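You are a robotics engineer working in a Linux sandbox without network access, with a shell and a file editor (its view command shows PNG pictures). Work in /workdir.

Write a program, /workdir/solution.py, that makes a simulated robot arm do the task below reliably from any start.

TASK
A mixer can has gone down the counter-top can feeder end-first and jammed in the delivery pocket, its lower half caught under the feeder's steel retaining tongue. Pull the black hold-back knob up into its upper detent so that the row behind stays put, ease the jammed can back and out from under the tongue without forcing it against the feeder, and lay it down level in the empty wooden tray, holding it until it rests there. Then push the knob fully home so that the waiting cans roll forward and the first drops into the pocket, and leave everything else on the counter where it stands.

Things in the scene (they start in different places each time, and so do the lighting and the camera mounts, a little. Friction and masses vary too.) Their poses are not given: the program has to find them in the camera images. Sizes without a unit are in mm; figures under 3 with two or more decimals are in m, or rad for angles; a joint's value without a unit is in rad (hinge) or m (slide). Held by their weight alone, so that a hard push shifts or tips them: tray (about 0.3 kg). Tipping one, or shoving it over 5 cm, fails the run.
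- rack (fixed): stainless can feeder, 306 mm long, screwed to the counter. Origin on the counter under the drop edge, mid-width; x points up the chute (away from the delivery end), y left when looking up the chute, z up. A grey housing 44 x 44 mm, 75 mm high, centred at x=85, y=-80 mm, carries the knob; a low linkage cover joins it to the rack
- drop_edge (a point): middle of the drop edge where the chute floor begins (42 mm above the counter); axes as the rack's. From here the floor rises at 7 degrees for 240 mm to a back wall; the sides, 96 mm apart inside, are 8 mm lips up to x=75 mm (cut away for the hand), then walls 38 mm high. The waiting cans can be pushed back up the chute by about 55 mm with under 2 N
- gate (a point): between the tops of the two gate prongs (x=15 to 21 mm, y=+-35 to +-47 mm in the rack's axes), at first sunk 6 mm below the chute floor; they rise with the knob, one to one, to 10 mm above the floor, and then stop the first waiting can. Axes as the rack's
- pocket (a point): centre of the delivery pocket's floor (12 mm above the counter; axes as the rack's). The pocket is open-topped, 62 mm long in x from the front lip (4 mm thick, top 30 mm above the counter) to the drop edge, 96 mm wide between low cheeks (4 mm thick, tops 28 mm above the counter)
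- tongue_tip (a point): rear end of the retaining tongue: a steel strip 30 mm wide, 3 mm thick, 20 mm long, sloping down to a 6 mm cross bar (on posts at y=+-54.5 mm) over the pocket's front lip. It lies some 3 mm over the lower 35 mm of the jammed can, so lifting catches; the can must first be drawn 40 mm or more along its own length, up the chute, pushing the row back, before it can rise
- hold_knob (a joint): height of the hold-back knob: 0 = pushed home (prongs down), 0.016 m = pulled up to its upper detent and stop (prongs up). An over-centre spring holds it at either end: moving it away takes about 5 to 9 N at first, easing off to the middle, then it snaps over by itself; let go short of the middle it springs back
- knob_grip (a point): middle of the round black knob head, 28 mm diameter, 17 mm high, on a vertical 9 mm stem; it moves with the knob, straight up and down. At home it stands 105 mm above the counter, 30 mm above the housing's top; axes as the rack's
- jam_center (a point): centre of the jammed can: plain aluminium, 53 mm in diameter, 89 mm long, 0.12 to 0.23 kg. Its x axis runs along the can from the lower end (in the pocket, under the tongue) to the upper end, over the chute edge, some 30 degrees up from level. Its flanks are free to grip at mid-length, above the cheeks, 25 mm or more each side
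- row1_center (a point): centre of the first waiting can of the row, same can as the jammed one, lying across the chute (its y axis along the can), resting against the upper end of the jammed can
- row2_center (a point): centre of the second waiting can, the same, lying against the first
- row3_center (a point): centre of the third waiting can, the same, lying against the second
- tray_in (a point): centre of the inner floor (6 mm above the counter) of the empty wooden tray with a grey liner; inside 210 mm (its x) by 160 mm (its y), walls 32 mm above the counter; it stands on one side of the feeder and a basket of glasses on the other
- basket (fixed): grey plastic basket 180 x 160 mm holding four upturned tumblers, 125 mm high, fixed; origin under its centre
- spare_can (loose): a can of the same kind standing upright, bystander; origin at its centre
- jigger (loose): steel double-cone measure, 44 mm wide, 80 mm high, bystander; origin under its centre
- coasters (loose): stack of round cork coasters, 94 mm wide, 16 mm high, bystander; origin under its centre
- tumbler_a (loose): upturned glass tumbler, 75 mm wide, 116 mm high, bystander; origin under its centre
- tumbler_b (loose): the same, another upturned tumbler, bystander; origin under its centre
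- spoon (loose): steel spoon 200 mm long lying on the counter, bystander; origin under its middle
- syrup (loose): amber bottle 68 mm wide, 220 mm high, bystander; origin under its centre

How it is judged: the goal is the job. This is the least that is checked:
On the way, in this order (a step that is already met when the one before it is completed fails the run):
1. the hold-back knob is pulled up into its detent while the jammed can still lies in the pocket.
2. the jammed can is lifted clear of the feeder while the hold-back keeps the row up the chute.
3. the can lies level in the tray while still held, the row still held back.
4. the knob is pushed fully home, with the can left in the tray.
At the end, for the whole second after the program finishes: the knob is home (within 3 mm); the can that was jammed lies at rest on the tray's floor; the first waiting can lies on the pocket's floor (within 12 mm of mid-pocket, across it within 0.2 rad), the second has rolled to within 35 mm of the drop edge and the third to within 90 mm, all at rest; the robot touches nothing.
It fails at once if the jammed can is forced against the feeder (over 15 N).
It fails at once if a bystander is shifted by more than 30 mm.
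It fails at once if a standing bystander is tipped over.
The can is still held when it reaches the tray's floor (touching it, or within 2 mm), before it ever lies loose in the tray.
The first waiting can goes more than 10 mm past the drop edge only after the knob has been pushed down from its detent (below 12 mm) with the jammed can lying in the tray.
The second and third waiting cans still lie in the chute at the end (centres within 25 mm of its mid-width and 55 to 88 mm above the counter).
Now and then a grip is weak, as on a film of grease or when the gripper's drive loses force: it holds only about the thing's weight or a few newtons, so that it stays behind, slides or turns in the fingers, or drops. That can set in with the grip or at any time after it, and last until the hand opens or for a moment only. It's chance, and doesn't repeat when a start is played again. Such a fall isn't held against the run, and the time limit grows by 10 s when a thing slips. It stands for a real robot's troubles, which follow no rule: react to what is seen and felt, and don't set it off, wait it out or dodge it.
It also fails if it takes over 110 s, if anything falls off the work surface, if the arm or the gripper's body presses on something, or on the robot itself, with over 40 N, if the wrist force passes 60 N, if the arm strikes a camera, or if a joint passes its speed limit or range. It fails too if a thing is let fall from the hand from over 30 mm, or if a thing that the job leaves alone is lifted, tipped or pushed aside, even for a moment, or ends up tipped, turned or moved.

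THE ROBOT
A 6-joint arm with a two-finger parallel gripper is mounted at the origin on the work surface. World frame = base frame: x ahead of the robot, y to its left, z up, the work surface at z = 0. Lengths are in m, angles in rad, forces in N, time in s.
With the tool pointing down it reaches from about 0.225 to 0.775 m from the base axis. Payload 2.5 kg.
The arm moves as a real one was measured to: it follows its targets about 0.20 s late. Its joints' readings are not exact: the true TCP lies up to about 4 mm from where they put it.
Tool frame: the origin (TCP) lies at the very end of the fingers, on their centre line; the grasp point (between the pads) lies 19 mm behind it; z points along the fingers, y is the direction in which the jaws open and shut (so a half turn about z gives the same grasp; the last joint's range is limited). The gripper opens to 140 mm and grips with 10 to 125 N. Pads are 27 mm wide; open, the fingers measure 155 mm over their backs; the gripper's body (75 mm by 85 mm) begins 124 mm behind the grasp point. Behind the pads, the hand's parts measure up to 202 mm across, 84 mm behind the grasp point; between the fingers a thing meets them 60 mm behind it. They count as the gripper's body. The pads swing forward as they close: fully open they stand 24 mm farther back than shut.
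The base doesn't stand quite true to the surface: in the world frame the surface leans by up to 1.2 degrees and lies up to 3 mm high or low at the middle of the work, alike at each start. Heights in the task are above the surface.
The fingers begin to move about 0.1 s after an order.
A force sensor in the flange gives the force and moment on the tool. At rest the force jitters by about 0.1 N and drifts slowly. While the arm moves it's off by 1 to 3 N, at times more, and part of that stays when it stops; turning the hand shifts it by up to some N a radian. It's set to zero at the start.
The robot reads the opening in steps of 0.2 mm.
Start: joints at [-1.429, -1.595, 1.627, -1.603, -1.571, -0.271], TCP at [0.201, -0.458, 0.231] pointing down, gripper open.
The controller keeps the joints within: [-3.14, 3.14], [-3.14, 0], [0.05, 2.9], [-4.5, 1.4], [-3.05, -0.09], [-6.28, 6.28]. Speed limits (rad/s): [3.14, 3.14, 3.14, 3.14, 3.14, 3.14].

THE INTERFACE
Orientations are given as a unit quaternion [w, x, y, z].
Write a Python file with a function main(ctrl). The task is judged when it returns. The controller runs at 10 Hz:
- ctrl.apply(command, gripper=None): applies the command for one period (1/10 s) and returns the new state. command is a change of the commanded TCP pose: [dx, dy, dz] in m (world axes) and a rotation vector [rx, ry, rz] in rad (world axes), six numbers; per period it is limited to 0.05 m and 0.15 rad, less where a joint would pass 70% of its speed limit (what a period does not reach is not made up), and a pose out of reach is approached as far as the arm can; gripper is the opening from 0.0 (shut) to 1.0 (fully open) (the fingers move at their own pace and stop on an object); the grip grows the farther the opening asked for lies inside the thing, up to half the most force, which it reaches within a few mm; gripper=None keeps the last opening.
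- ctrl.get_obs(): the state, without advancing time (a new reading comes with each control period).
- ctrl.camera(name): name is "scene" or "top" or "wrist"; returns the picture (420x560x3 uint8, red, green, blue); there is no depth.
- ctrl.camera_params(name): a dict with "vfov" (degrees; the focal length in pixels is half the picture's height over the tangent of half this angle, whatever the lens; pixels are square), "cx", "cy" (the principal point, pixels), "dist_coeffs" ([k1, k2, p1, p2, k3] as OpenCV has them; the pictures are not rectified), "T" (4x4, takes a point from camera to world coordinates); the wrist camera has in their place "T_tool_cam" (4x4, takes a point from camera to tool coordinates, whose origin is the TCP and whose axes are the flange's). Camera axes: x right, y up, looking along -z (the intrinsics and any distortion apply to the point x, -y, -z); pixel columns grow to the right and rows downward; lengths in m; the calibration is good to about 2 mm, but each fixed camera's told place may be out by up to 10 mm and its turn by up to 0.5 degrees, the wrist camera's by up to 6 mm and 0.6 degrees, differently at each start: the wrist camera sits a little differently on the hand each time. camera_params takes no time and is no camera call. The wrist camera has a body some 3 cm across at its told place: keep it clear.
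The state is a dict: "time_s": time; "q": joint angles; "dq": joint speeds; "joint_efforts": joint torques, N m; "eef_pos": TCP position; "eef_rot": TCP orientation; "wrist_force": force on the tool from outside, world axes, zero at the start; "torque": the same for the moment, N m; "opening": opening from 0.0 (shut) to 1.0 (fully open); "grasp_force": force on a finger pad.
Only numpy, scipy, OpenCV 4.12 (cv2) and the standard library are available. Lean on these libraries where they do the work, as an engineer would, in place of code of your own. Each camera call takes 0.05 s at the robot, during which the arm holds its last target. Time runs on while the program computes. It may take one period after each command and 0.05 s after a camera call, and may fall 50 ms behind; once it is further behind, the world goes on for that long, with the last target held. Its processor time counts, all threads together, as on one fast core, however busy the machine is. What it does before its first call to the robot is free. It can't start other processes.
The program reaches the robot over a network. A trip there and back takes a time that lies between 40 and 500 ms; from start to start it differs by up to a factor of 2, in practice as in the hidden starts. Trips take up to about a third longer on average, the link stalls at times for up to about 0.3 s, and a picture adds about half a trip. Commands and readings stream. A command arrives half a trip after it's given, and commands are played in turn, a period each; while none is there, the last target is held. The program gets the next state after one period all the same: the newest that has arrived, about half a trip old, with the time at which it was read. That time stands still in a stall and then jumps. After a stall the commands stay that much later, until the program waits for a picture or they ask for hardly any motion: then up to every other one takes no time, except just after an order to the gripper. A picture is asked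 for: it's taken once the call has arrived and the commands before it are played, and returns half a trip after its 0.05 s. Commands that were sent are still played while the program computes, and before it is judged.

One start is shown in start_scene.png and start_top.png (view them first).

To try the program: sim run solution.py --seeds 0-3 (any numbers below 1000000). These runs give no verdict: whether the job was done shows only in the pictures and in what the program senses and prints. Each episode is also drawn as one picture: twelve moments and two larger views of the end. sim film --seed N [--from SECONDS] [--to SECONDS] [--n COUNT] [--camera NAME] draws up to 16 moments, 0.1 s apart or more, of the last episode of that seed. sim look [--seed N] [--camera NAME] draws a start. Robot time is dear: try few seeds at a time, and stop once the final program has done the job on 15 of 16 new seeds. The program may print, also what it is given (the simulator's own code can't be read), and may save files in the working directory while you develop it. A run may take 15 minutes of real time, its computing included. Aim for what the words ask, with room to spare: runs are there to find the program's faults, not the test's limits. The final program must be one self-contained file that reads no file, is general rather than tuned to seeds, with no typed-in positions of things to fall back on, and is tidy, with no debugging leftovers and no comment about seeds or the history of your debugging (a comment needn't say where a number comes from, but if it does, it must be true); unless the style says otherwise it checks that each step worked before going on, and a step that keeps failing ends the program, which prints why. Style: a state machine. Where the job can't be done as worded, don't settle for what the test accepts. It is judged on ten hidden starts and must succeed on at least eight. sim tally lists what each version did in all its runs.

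View /workdir/start_scene.png

View /workdir/start_top.png

```bash
cd /workdir; ls -la; sim --help; sim run --help; sim look --help; sim film --help; nproc; python3 -V; python3 -c "import matplotlib"
```

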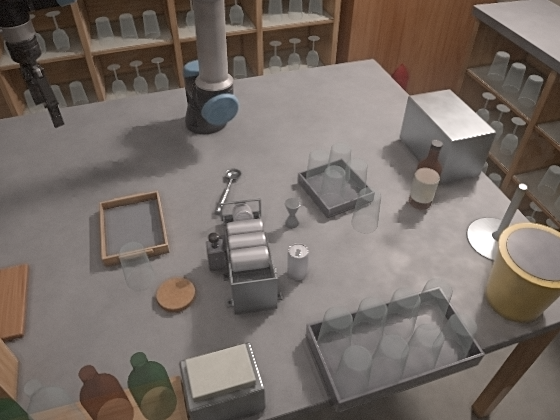

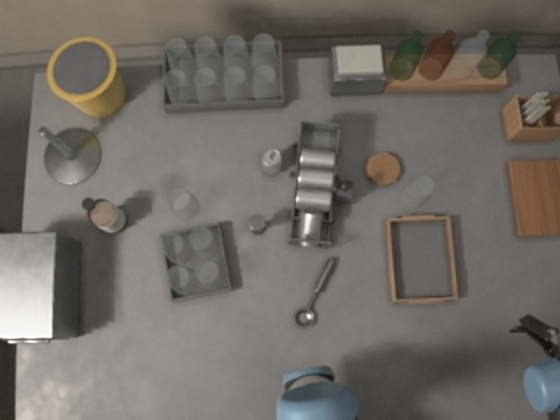

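```text
total 596
drwxr-xr-x  3 agent agent   4096 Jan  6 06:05 .
drwxr-xr-x 23 root  root    4096 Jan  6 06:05 ..
drwxr-xr-x  2 agent agent   4096 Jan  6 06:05 pics
-rw-r--r--  1 agent agent 318630 Jan  1  1970 start_scene.png
-rw-r--r--  1 agent agent 276332 Jan  1  1970 start_top.png
usage: sim [-h] {run,look,film,tally} ...

positional arguments:
  {run,look,film,tally}

options:
  -h, --help            show this help message and exit
usage: sim run [-h] [--seeds SEEDS] [--film] program

positional arguments:
  program

options:
  -h, --help     show this help message and exit
  --seeds SEEDS
  --film
usage: sim look [-h] [--seed SEED] [--camera CAMERA]

options:
  -h, --help       show this help message and exit
  --seed SEED
  --camera CAMERA
usage: sim film [-h] [--seed SEED] [--from START] [--to STOP] [--n N]
                [--camera CAMERA]

options:
  -h, --help       show this help message and exit
  --seed SEED
  --from START
  --to STOP
  --n N
  --camera CAMERA
4
Python 3.13.15
Traceback (most recent call last):
  File "<string>", line 1, in <module>
    import matplotlib
ModuleNotFoundError: No module named 'matplotlib'
```

```bash
cd /workdir; for s in 0 1 2 3 4 5; do sim look --seed $s --camera top; done; sim look --seed 0 --camera wrist;  sim look --seed 0; ls pics; sim tally
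```

```text
picture: /workdir/pics/look_1.png
picture: /workdir/pics/look_2.png
picture: /workdir/pics/look_3.png
picture: /workdir/pics/look_4.png
picture: /workdir/pics/look_5.png
picture: /workdir/pics/look_6.png
picture: /workdir/pics/look_7.png
picture: /workdir/pics/look_8.png
look_1.png
look_2.png
look_3.png
look_4.png
look_5.png
look_6.png
look_7.png
look_8.png
no runs yet
```

```bash
cd /workdir; python3 -c "
import cv2,numpy as np
I=[cv2.imread(f'pics/look_{i}.png') for i in range(1,9)]
print([i.shape for i in I])
cv2.imwrite('m.png',np.vstack([np.hstack(I[0:3]),np.hstack(I[3:6])]))
cv2.imwrite('m2.png',np.hstack(I[6:8]))
"
```

View /workdir/m.png

View /workdir/m2.png

```text
[(420, 560, 3), (420, 560, 3), (420, 560, 3), (420, 560, 3), (420, 560, 3), (420, 560, 3), (420, 560, 3), (420, 560, 3)]
```

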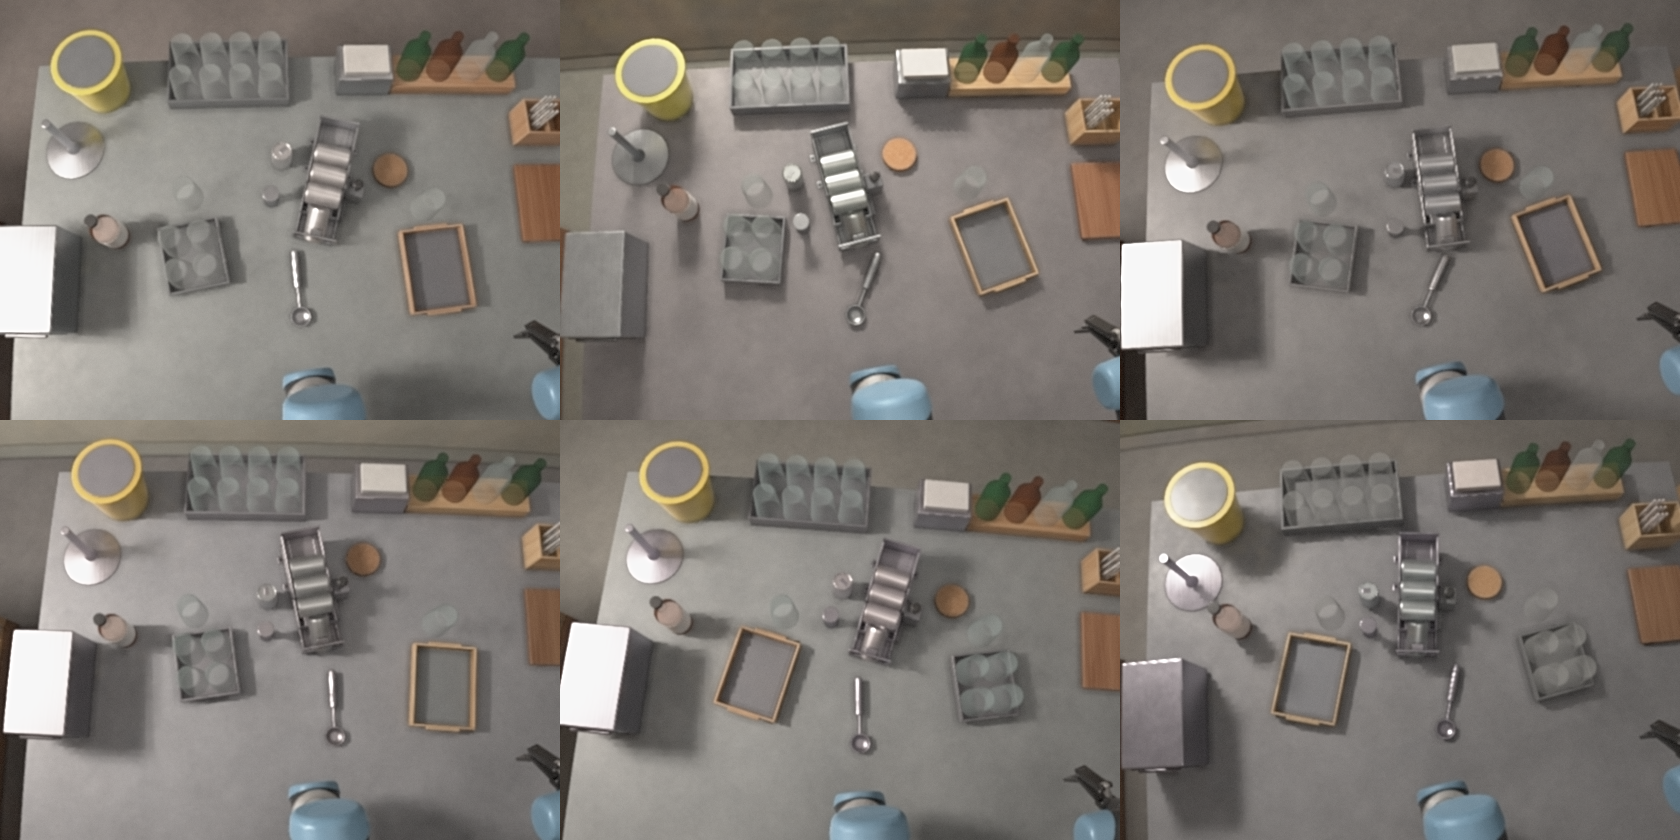

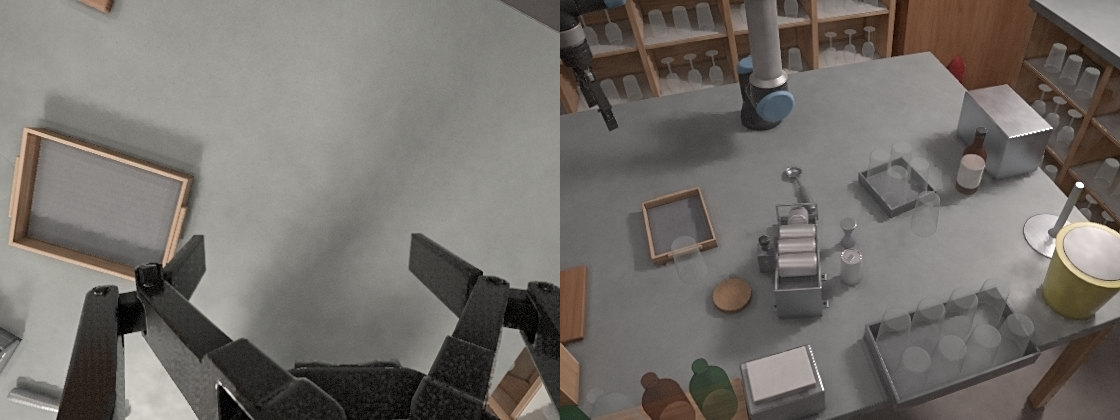

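```bash
cd /workdir; mkdir -p d; cat > p0.py <<'E'
import numpy as np, pickle, cv2, time
def main(ctrl):
    np.set_printoptions(precision=4,suppress=True)
    print(ctrl.get_obs())
    D={}
    for n in ['top','scene','wrist']:
        p=ctrl.camera_params(n); print(n,p)
        D[n]=(p,ctrl.camera(n))
        print(ctrl.get_obs()['time_s'])
    for i in range(5): print(ctrl.apply([0]*6)['time_s'])
    pickle.dump(D,open('/workdir/d/p0.pkl','wb'))
E
sim run p0.py --seeds 0; ls -la d pics
```

```text
seed 0: ran (2.9 s)
  peaks (forces smoothed over 0.04 s; joint_speed as a share of its limit): {'wrist_N': 0.03, 'joint_speed': 0.0}
  printed:
    {'time_s': 0.0, 'q': array([-1.4293, -1.5945,  1.6272, -1.6035, -1.5708, -0.2714]), 'dq': array([ 0.0005, -0.    , -0.0004, -0.0005, -0.0005,  0.0001]), 'joint_efforts': array([  0.1916, -23.4407, -23.6499,  -2.5997,  -0.0138,   0.0016]), 'eef_pos': array([ 0.2006, -0.458 ,  0.2312]), 'eef_rot': array([-0.    ,  0.837 , -0.5472, -0.    ]), 'wrist_force': array([0., 0., 0.]), 'torque': array([-0.    , -0.0007,  0.0004]), 'grasp_force': 0.0, 'opening': 1.0006857142857142}
    top {'vfov': 43.96336962906417, 'cx': 280.40329813459323, 'cy': 211.78250439153462, 'dist_coeffs': array([-0.1215,  0.    ,  0.    ,  0.    ,  0.    ]), 'T': array([[-0.0252,  0.9748, -0.2218,  0.3011],
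           [-0.9996, -0.0219,  0.0177,  0.1046],
           [ 0.0124,  0.2222,  0.9749,  1.3744],
           [ 0.    ,  0.    ,  0.    ,  1.    ]])}
    0.25
    scene {'vfov': 48.551104023382365, 'cx': 277.85509968655487, 'cy': 209.59531654941426, 'dist_coeffs': array([-0.074,  0.   ,  0.   ,  0.   ,  0.   ]), 'T': array([[ 0.3163, -0.6881,  0.6531,  1.3939],
           [ 0.9486,  0.234 , -0.2129, -0.1671],
           [-0.0064,  0.6868,  0.7268,  0.9953],
           [ 0.    ,  0.    ,  0.    ,  1.    ]])}
    0.5583
    wrist {'vfov': 69.11356280506372, 'cx': 280.0543696536715, 'cy': 208.26724285196784, 'dist_coeffs': array([-0.0058,  0.    ,  0.    ,  0.    ,  0.    ]), 'T_tool_cam': array([[ 0.0002,  0.9779,  0.2092,  0.0703],
           [ 1.    ,  0.0001, -0.0012, -0.0171],
           [-0.0012,  0.2092, -0.9779, -0.2254],
           [ 0.    ,  0.    ,  0.    ,  1.    ]])}
    0.9
    1.0
    1.0833
    1.1917
    1.2833
    1.4
seed 0 drawn, picture: /workdir/pics/film_1_0.png
1 run
d:
total 2080
drwxr-xr-x 2 agent agent    4096 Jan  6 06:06 .
drwxr-xr-x 4 agent agent    4096 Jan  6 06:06 ..
-rw-r--r-- 1 agent agent 2117979 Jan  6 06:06 p0.pkl

pics:
total 3272
drwxr-xr-x 2 agent agent    4096 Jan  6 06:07 .
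drwxr-xr-x 4 agent agent    4096 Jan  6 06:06 ..
-rw-r--r-- 1 agent agent 1042582 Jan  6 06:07 film_1_0.png
-rw-r--r-- 1 agent agent  273101 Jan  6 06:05 look_1.png
-rw-r--r-- 1 agent agent  282463 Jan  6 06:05 look_2.png
-rw-r--r-- 1 agent agent  276844 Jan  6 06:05 look_3.png
-rw-r--r-- 1 agent agent  271513 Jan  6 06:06 look_4.png
-rw-r--r-- 1 agent agent  277088 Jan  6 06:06 look_5.png
-rw-r--r-- 1 agent agent  278665 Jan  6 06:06 look_6.png
-rw-r--r-- 1 agent agent  306704 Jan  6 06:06 look_7.png
-rw-r--r-- 1 agent agent  317389 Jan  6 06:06 look_8.png
```

```bash
cd /workdir; python3 -c "
import cv2,numpy as np
I=[cv2.imread(f'pics/look_{i}.png')[95:275,240:380] for i in range(1,7)]
I=[cv2.resize(i,None,fx=4,fy=4,interpolation=cv2.INTER_CUBIC) for i in I]
cv2.imwrite('m.png',np.vstack([np.hstack(I[0:3]),np.hstack(I[3:6])]))
"
cat > geo.py <<'E'
import numpy as np, cv2, pickle
def back(p,T,uv,z):
    f=210/np.tan(np.radians(p['vfov'])/2)
    K=np.array([[f,0,p['cx']],[0,f,p['cy']],[0,0,1]])
    n=cv2.undistortPoints(np.array(uv,float).reshape(-1,1,2),K,np.array(p['dist_coeffs'])).reshape(-1,2)
    d=np.c_[n[:,0],-n[:,1],-np.ones(len(n))]@T[:3,:3].T
    return T[:3,3]+d*((z-T[2,3])/d[:,2])[:,None]
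if __name__=='__main__':
    D=pickle.load(open('d/p0.pkl','rb')); p=D['top'][0]
    print(back(p,p['T'],[[357,185]],.113),back(p,p['T'],[[314,240]],.06),back(p,p['T'],[[340,122]],.11),back(p,p['T'],[[437,268]],.03))
E
python3 geo.py
```

View /workdir/m.png

```text
[[ 0.65317987 -0.1136641   0.113     ]] [[ 0.52402731 -0.00345917  0.06      ]] [[ 0.82582521 -0.0800831   0.11      ]] [[ 0.4461724 -0.3275987  0.03     ]]
```

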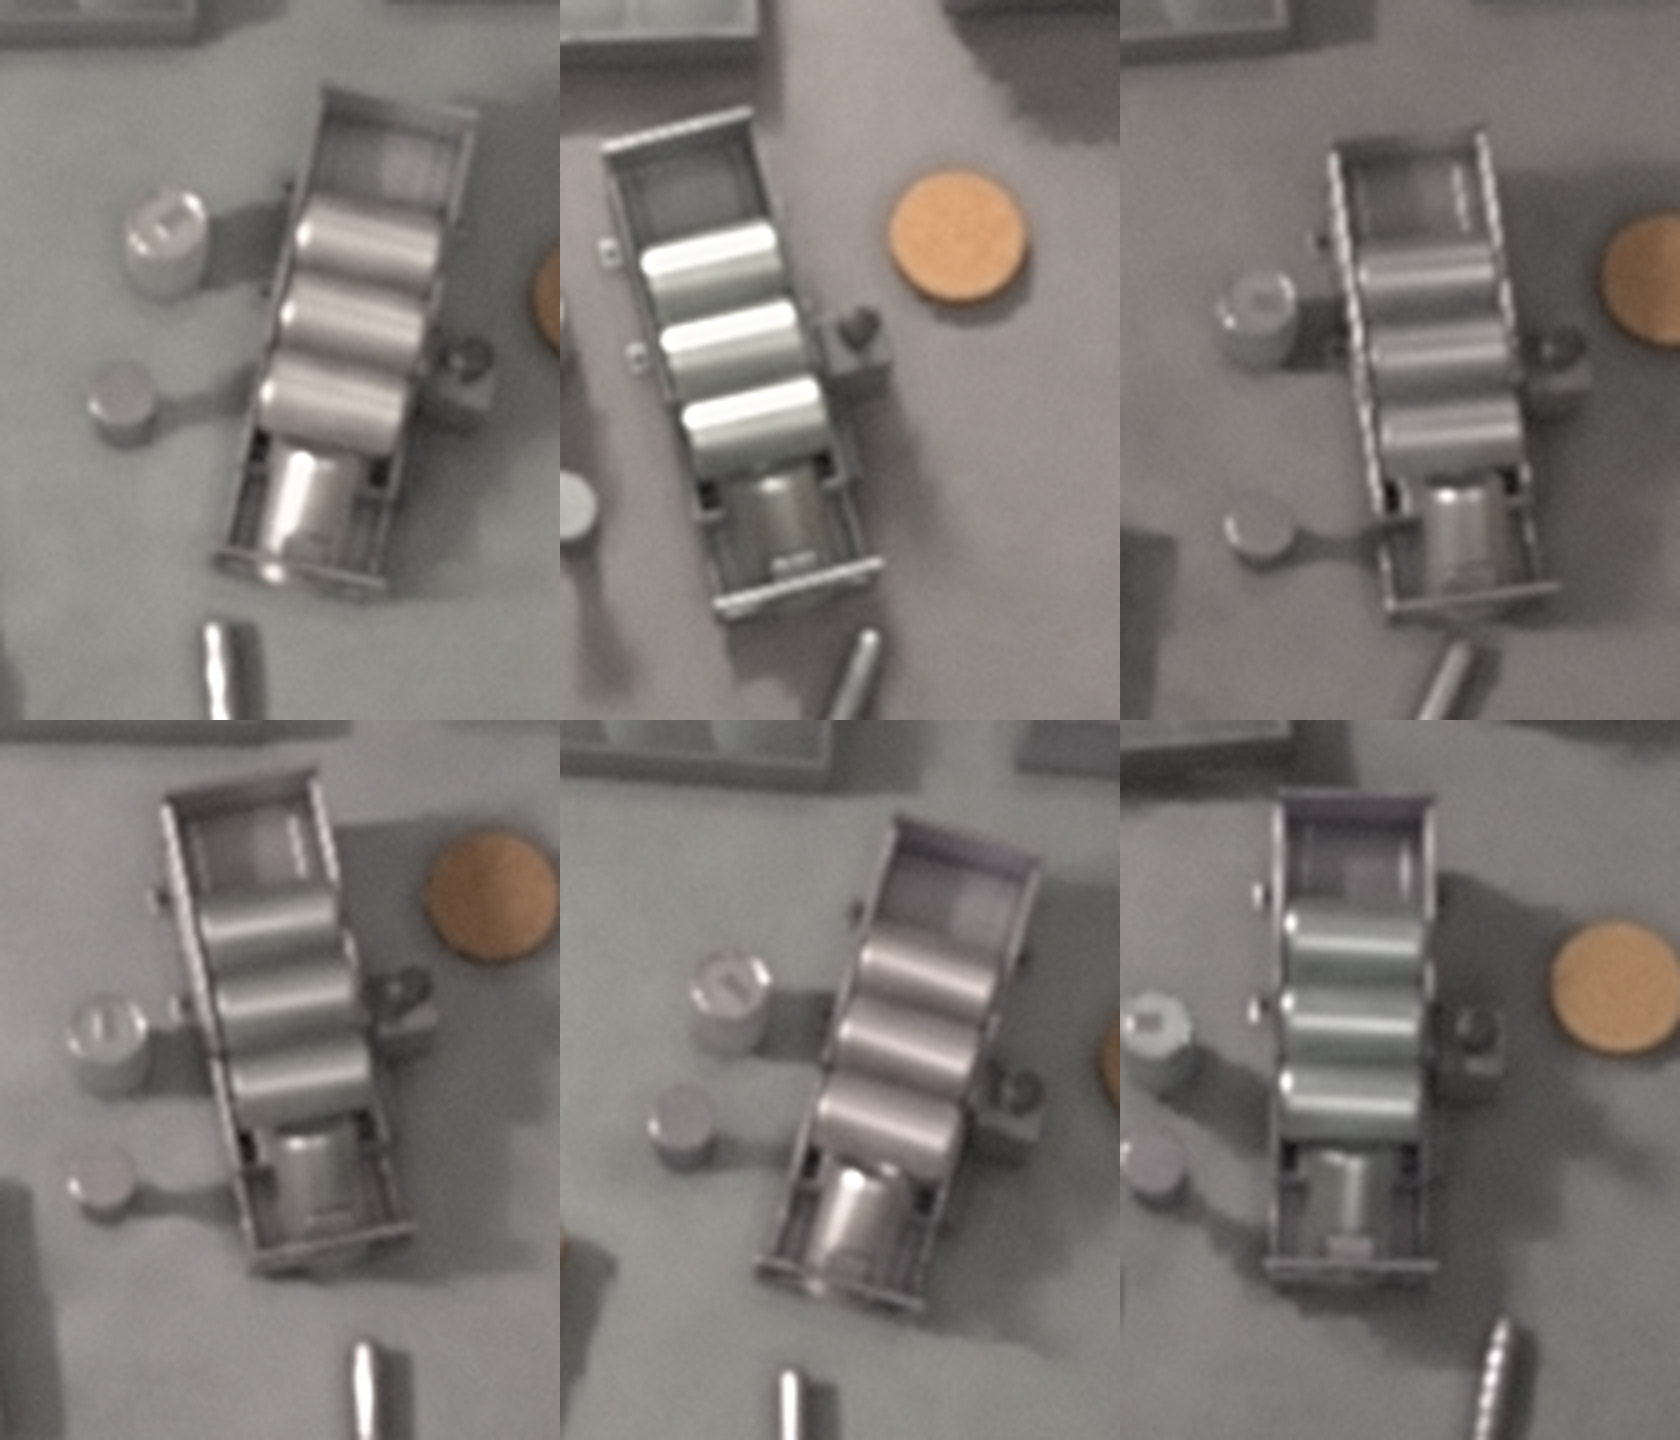

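```bash
cd /workdir; cat > p1.py <<'E'
import numpy as np, pickle, cv2, time
from scipy.spatial.transform import Rotation as R
def rot(q): return R.from_quat([q[1],q[2],q[3],q[0]])
def main(ctrl):
    np.set_printoptions(precision=4,suppress=True)
    o=ctrl.get_obs(); S=dict(p=o['eef_pos'].copy(),r=rot(o['eef_rot'])); log=[]
    def step(c,g=None):
        o=ctrl.apply(c,g); log.append((S['p'].copy(),o)); return o
    def move(p,r,g=None):
        dp=p-S['p']; dr=(r*S['r'].inv()).as_rotvec()
        n=int(np.ceil(max(np.linalg.norm(dp)/.02,np.linalg.norm(dr)/.08,4)))
        s=np.linspace(0,1,n+1); s=3*s**2-2*s**3
        for d in np.diff(s):
            S['p']=S['p']+dp*d; step(np.r_[dp*d,dr*d],g)
        S['r']=r
        for i in range(8): o=step(np.zeros(6))
        print(round(o['time_s'],1),o['eef_pos']-p,(rot(o['eef_rot'])*r.inv()).as_rotvec(),o['wrist_force'],o['q'])
    V=[]
    def shot(n='wrist'):
        im=ctrl.camera(n); V.append((n,ctrl.camera_params(n),im,step(np.zeros(6))))
    shot('top'); shot('scene'); shot()
    O=np.array([.588,-.019,0]); Y=R.from_euler('z',-14.3,degrees=True)
    def pose(p,yaw=0,tilt=0,roll=0): return O+Y.apply(p), Y*R.from_euler('z',yaw,degrees=True)*R.from_euler('y',tilt,degrees=True)*R.from_euler('x',180+roll,degrees=True)
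    move(S['p']+[0,0,.05],S['r'])
    for a in [([-.05,0,.25],),([-.05,0,.15],),([-.09,0,.15],0,-30),([-.12,0,.2],0,-30),([0,0,.16],),([.06,0,.17],-90),([.085,-.08,.16],-90),([.04,0.0,.17],-180),([.04,-.03,.17],-90),([.085,-.08,.16],0)]:
        move(*pose(*a)); shot()
    for g in [.5,.25,0]:
        for i in range(15): o=step(np.zeros(6),g); print(round(o['opening']*140,1),end=' ')
        shot()
    pickle.dump((V,log),open('/workdir/d/p1.pkl','wb'))
E
sim run p1.py --seeds 0; python3 -c "
import pickle,cv2,numpy as np
V,l=pickle.load(open('d/p1.pkl','rb'))
I=[v[2][...,::-1] for v in V[3:]]
cv2.imwrite('m.png',np.vstack([np.hstack(I[0:3]),np.hstack(I[3:6]),np.hstack(I[6:9]),np.hstack([I[9],I[10],I[12]])]))"
```

View /workdir/m.png

```text
seed 0: ran (36.28 s)
  peaks (forces smoothed over 0.04 s; joint_speed as a share of its limit): {'wrist_N': 1.99, 'joint_speed': 0.45}
  printed:
    2.4 [ 0. -0. -0.] [-0.0001  0.      0.0001] [-0.3873  0.1225 -0.5458] [-1.4292 -1.5909  1.4961 -1.4761 -1.5708 -0.2713]
    6.1 [ 0. -0.  0.] [-0.0001 -0.0001 -0.0001] [-7.7738 -2.1225 -0.1503] [-0.2633 -1.4984  1.4806 -1.553  -1.5708 -0.0137]
    7.9 [ 0.     -0.      0.0001] [-0.     -0.     -0.0001] [-7.4367 -1.6203 -0.1832] [-0.2633 -1.4726  1.7095 -1.8076 -1.5708 -0.0137]
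    9.8 [ 0. -0.  0.] [ 0.0001  0.0003 -0.    ] [-6.0856 -2.8864 -3.536 ] [-0.2726 -1.8825  2.33   -2.5414 -1.5593 -0.02  ]
    11.5 [ 0.0001 -0.     -0.    ] [ 0.     -0.0001 -0.    ] [-6.5408 -2.4099 -4.0024] [-0.2751 -2.0269  2.2764 -2.3438 -1.558  -0.0221]
    13.4 [-0.     -0.      0.0001] [-0.0001 -0.0004 -0.0001] [-8.4072 -1.9562  0.1507] [-0.2621 -1.3625  1.5549 -1.7636 -1.5708 -0.0125]
    16.7 [ 0. -0. -0.] [-0.      0.      0.0001] [ 4.9176 -2.591  -0.1141] [-0.2609 -1.2249  1.3501 -1.696  -1.5708  1.5594]
    18.4 [0.     0.0001 0.    ] [-0.      0.     -0.0001] [ 4.8426 -2.8132 -0.1902] [-0.3827 -1.1872  1.3234 -1.707  -1.5708  1.4378]
    21.7 [ 0. -0.  0.] [0.     0.     0.0001] [  4.2551 -15.6848  -0.3886] [-0.2613 -1.2725  1.4142 -1.7124 -1.5708  3.1298]
    24.9 [ 0. -0. -0.] [-0.      0.0001 -0.0008] [ 4.7482 -2.3829 -0.1306] [-0.3104 -1.2854  1.4312 -1.7165 -1.5709  1.5108]
    28.2 [-0. -0. -0.] [-0.      0.     -0.0012] [-7.9441 -1.8394 -0.0635] [-0.3828 -1.1873  1.3236 -1.7071 -1.5708 -0.132 ]
    140.1 140.1 140.1 119.8 94.7 70.4 70.0 70.0 70.0 70.0 70.0 70.0 70.0 70.0 70.0 70.0 70.0 70.0 43.6 35.0 35.0 35.0 35.0 35.0 35.0 35.0 35.0 35.0 35.0 35.0 35.0 35.0 34.0 10.5 0.0 0.0 0.0 0.0 0.0 0.0 0.0 0.0 0.0 0.0 0.0 
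seed 0 drawn, picture: /workdir/pics/film_2_0.png
1 run
```

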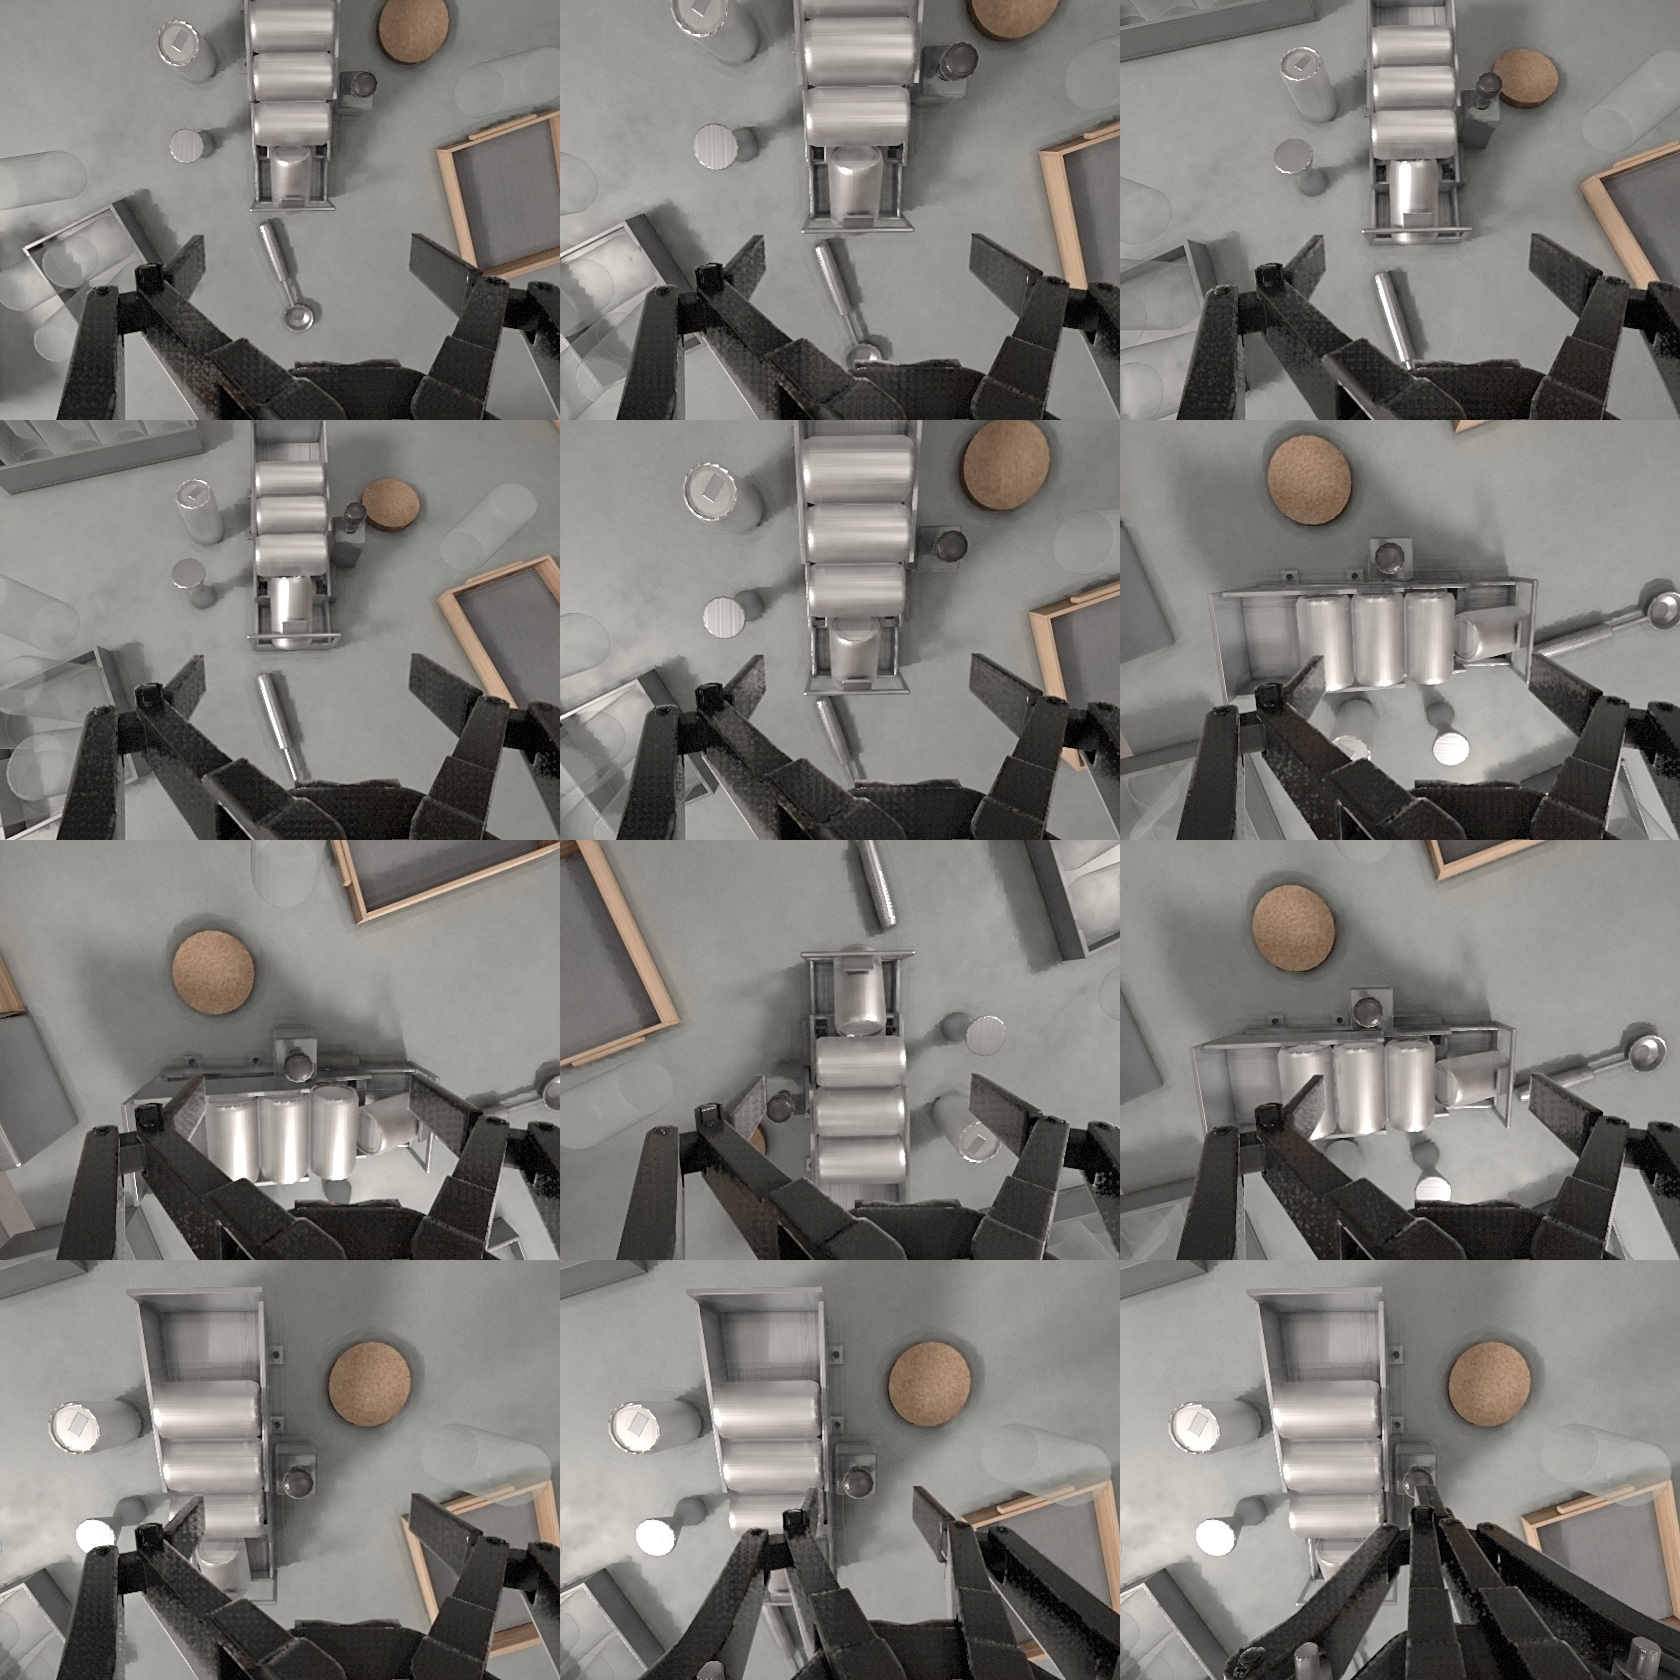

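```bash
cd /workdir; python3 -c "
import pickle,cv2,numpy as np
V,l=pickle.load(open('d/p1.pkl','rb'))
I=[v[2][...,::-1] for v in V[3:]]
def c(i,x,y,w,h,s): return cv2.resize(I[i][y:y+h,x:x+w],None,fx=s,fy=s,interpolation=cv2.INTER_CUBIC)
cv2.imwrite('m.png',np.hstack([c(1,225,0,210,260,4),c(2,200,0,210,260,4)]))
cv2.imwrite('m2.png',np.vstack([c(5,70,100,380,190,4),c(6,100,170,380,170,4)]))
"
```

View /workdir/m.png

View /workdir/m2.png

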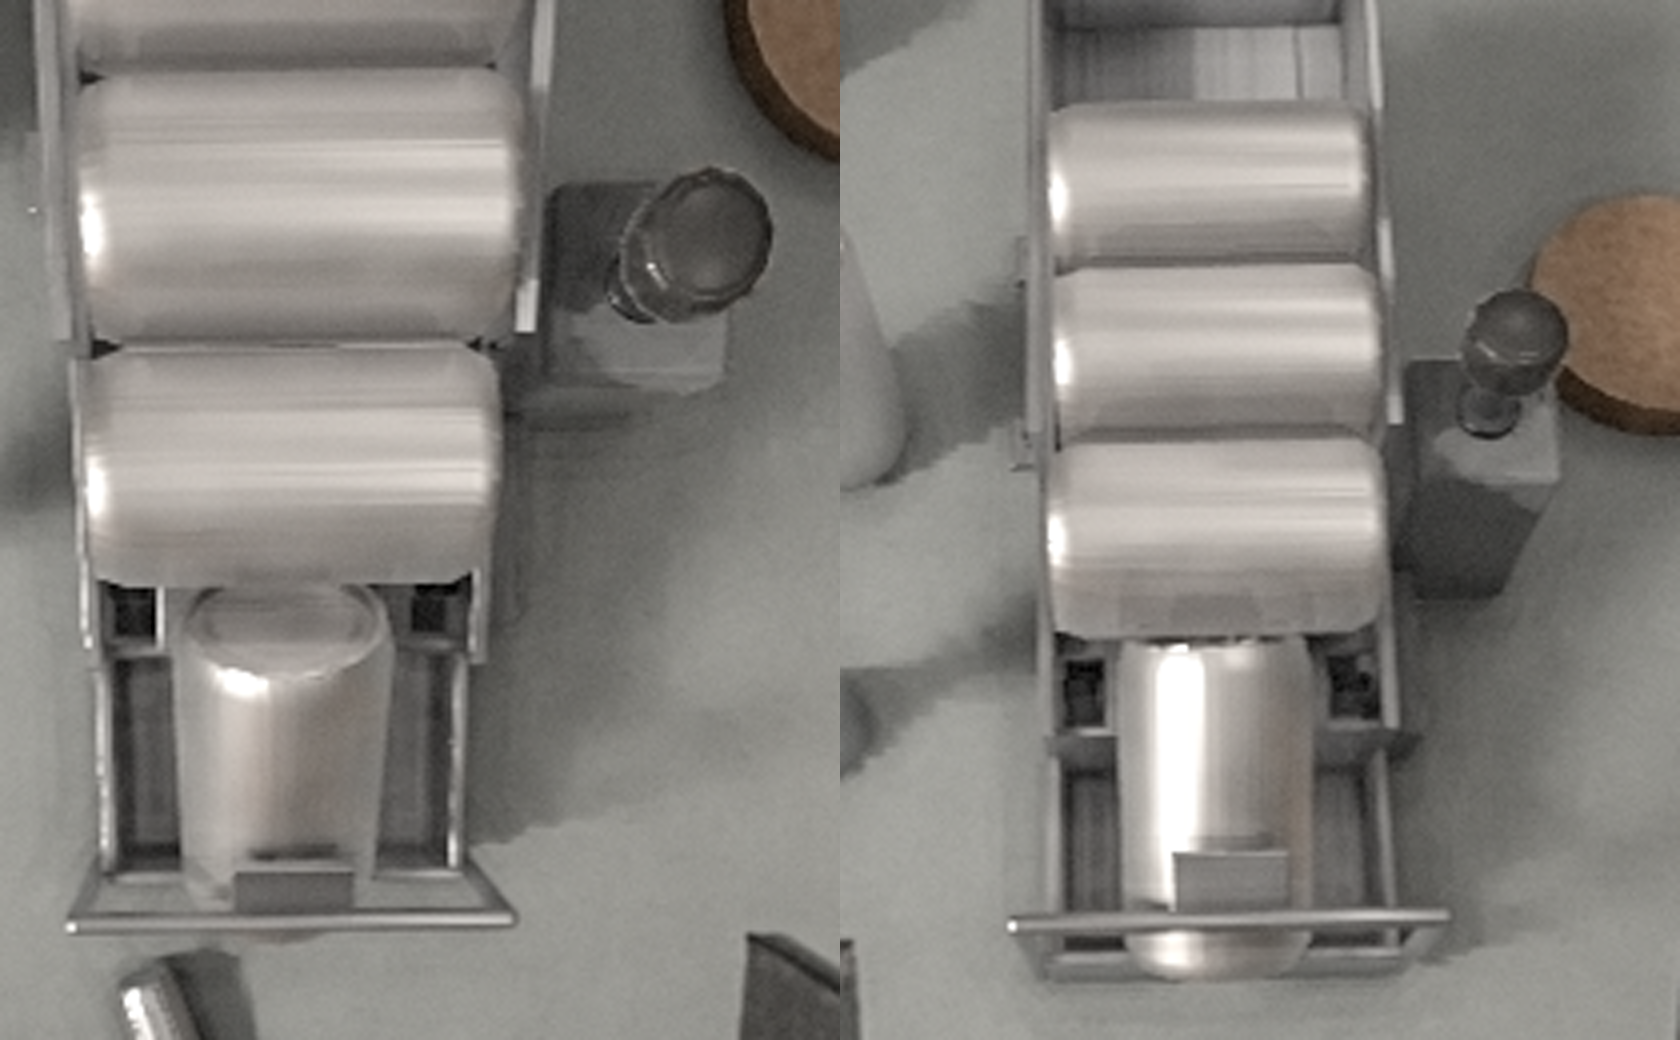

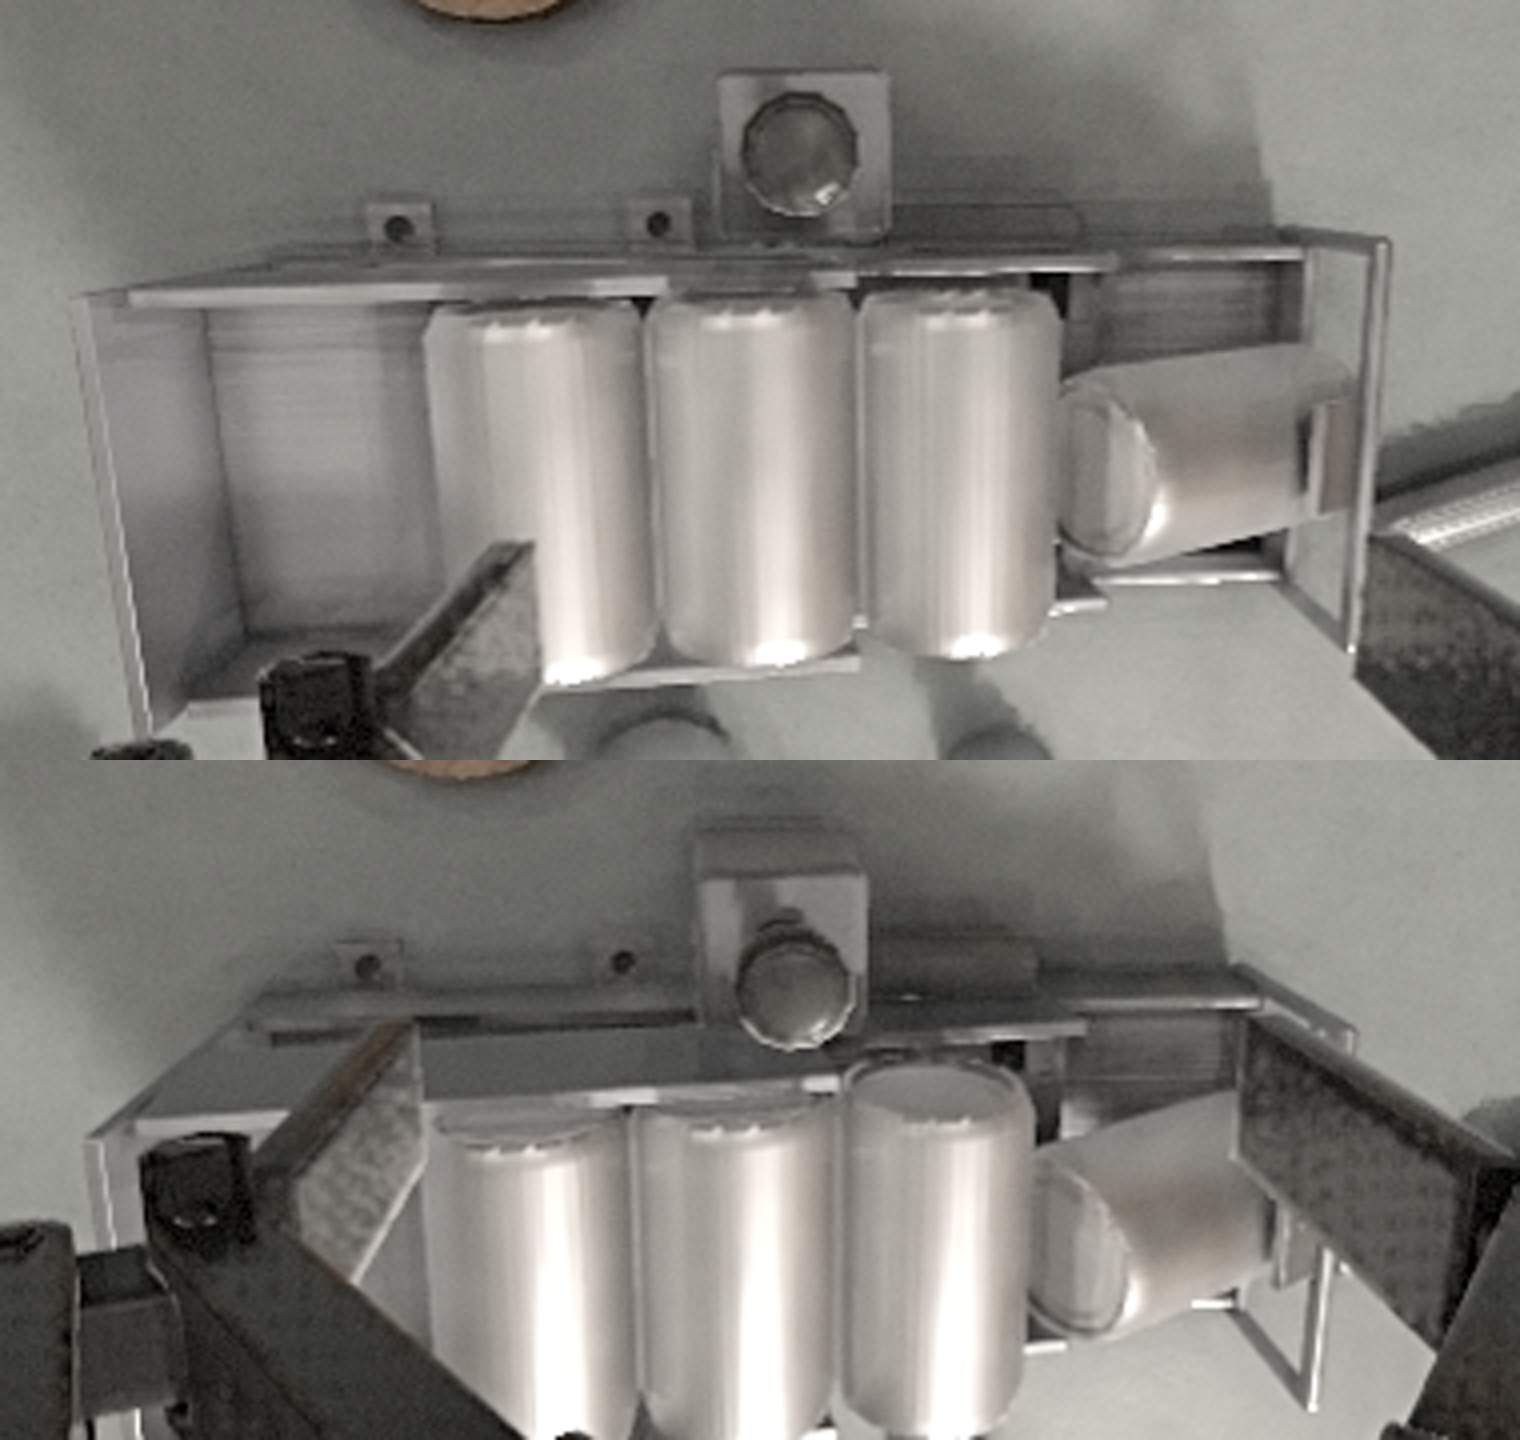

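```bash
cd /workdir; cat > tri.py <<'E'
import pickle,cv2,numpy as np
from scipy.spatial.transform import Rotation as R
from scipy.optimize import least_squares
np.set_printoptions(precision=1,suppress=True)
V,l=pickle.load(open('d/p1.pkl','rb')); V=V[3:]
def rot(q): return R.from_quat([q[1],q[2],q[3],q[0]])
def proj(i,P,c):
    _,p,im,o=V[i]; T=np.eye(4); T[:3,:3]=rot(o['eef_rot']).as_matrix(); T[:3,3]=o['eef_pos']; T=T@p['T_tool_cam']
    q=(P-T[:3,3])@T[:3,:3]; q=R.from_rotvec(c[3:]).apply(q)+c[:3]; f=210/np.tan(np.radians(p['vfov'])/2)
    n=np.array([q[0],-q[1]])/-q[2]; n=n*(1+p['dist_coeffs'][0]*n@n)
    return n*f+[p['cx'],p['cy']]
def A(x,y): return (1,(225+(x+.5)/4-.5,(y+.5)/4-.5))
def B(x,y): return (2,(200+(x-840+.5)/4-.5,(y+.5)/4-.5))
def C(x,y): return (5,(70+(x+.5)/4-.5,100+(y+.5)/4-.5))
def D(x,y): return (6,(100+(x+.5)/4-.5,170+(y-760+.5)/4-.5))
F={'knobtop':([A(712,232),B(1519,334),C(800,152),D(795,995)],(85,-80,113.5)),
'wallR':([A(526,331),B(1395,423),C(856,279),D(838,1083)],(75,-50,89.2)),
'wallL':([A(62,339),B(1037,432),C(858,664)],(75,50,89.2)),
'lipR':([A(478,661),B(1391,729),C(1116,261),D(1086,1027)],(0,-50,50)),
'lipL':([A(92,659),B(1048,735),C(1107,603),D(1066,1346)],(0,50,50)),
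'hous':([A(724,382),B(1559,480),C(890,70),D(867,872)],(63,-102,75)),
'hous2':([A(552,184),B(1404,361),C(722,242)],(107,-58,75)),
'barR':([A(514,917),B(1449,915),C(1383,241),D(1353,1029)],None),
'barL':([A(68,925),B(1009,924),C(1350,657),D(1311,1410)],None),
'tongR':([A(353,869),B(1287,850),C(1313,403)],None),
'tongL':([A(235,871),B(1175,853),C(1307,513)],None),
'backR':([C(90,295),D(102,1141)],None),
'backRo':([C(70,295),D(85,1141)],None),
'wallend':([C(130,298),D(136,1127)],None),
'cheekR':([A(455,866),C(1302,254),B(1388,948)],None),
'slot':([A(411,637),C(1068,322),B(1329,718)],None),
'slotL':([A(157,641),B(1104,727)],None),
'slotLb':([A(158,588),B(1102,659)],None),
}
def res(x):
    r=list(x[6:9]/.003)+list(x[9:12]/.005)+list(x[3:5]/.02); Rr=R.from_rotvec([x[3],x[4],0])*R.from_euler('z',x[5])
    for k,(n,(obs,P)) in enumerate(F.items()):
        p=x[12+3*k:15+3*k]
        if P: r+=list((p-P)/.5)
        for i,uv in obs: r+=list((proj(i,Rr.apply(p/1e3)+x[:3],x[6:12])-uv)/.5)
    return r
x=np.r_[.588,-.019,0,0,0,-.25,np.zeros(6),np.concatenate([P or (0,0,50) for _,P in F.values()])]
s=least_squares(res,x,loss='soft_l1',x_scale='jac'); print(s.cost,s.x[:12]*1e3)
for k,n in enumerate(F): print(n,s.x[12+3*k:15+3*k])
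E
python3 tri.py
```

```text
52.35303281667676 [ 589.1  -19.1    2.1   -7.5  -10.7 -233.     3.8   -1.7    2.3   -6.8
    8.2    9.4]
knobtop [ 85.9 -80.1 113.5]
wallR [ 73.8 -50.2  89.7]
wallL [74.7 50.1 89.2]
lipR [ -0.5 -50.   49.9]
lipL [ 0.3 50.1 49.8]
hous [  63.9 -100.4   74.9]
hous2 [106.9 -58.7  75. ]
barR [-63.1 -55.1  75.3]
barL [-62.   57.7  74.7]
tongR [-46.  -13.9  79.7]
tongL [-46.2  15.1  81. ]
backR [240.4 -53.6 122.1]
backRo [244.1 -53.9 122.6]
wallend [238.9 -51.7 109.3]
cheekR [-61.1 -48.9  27.8]
slot [  6.5 -33.2  41.9]
slotL [ 6.2 34.1 39.7]
slotLb [20.4 33.1 56.7]
```

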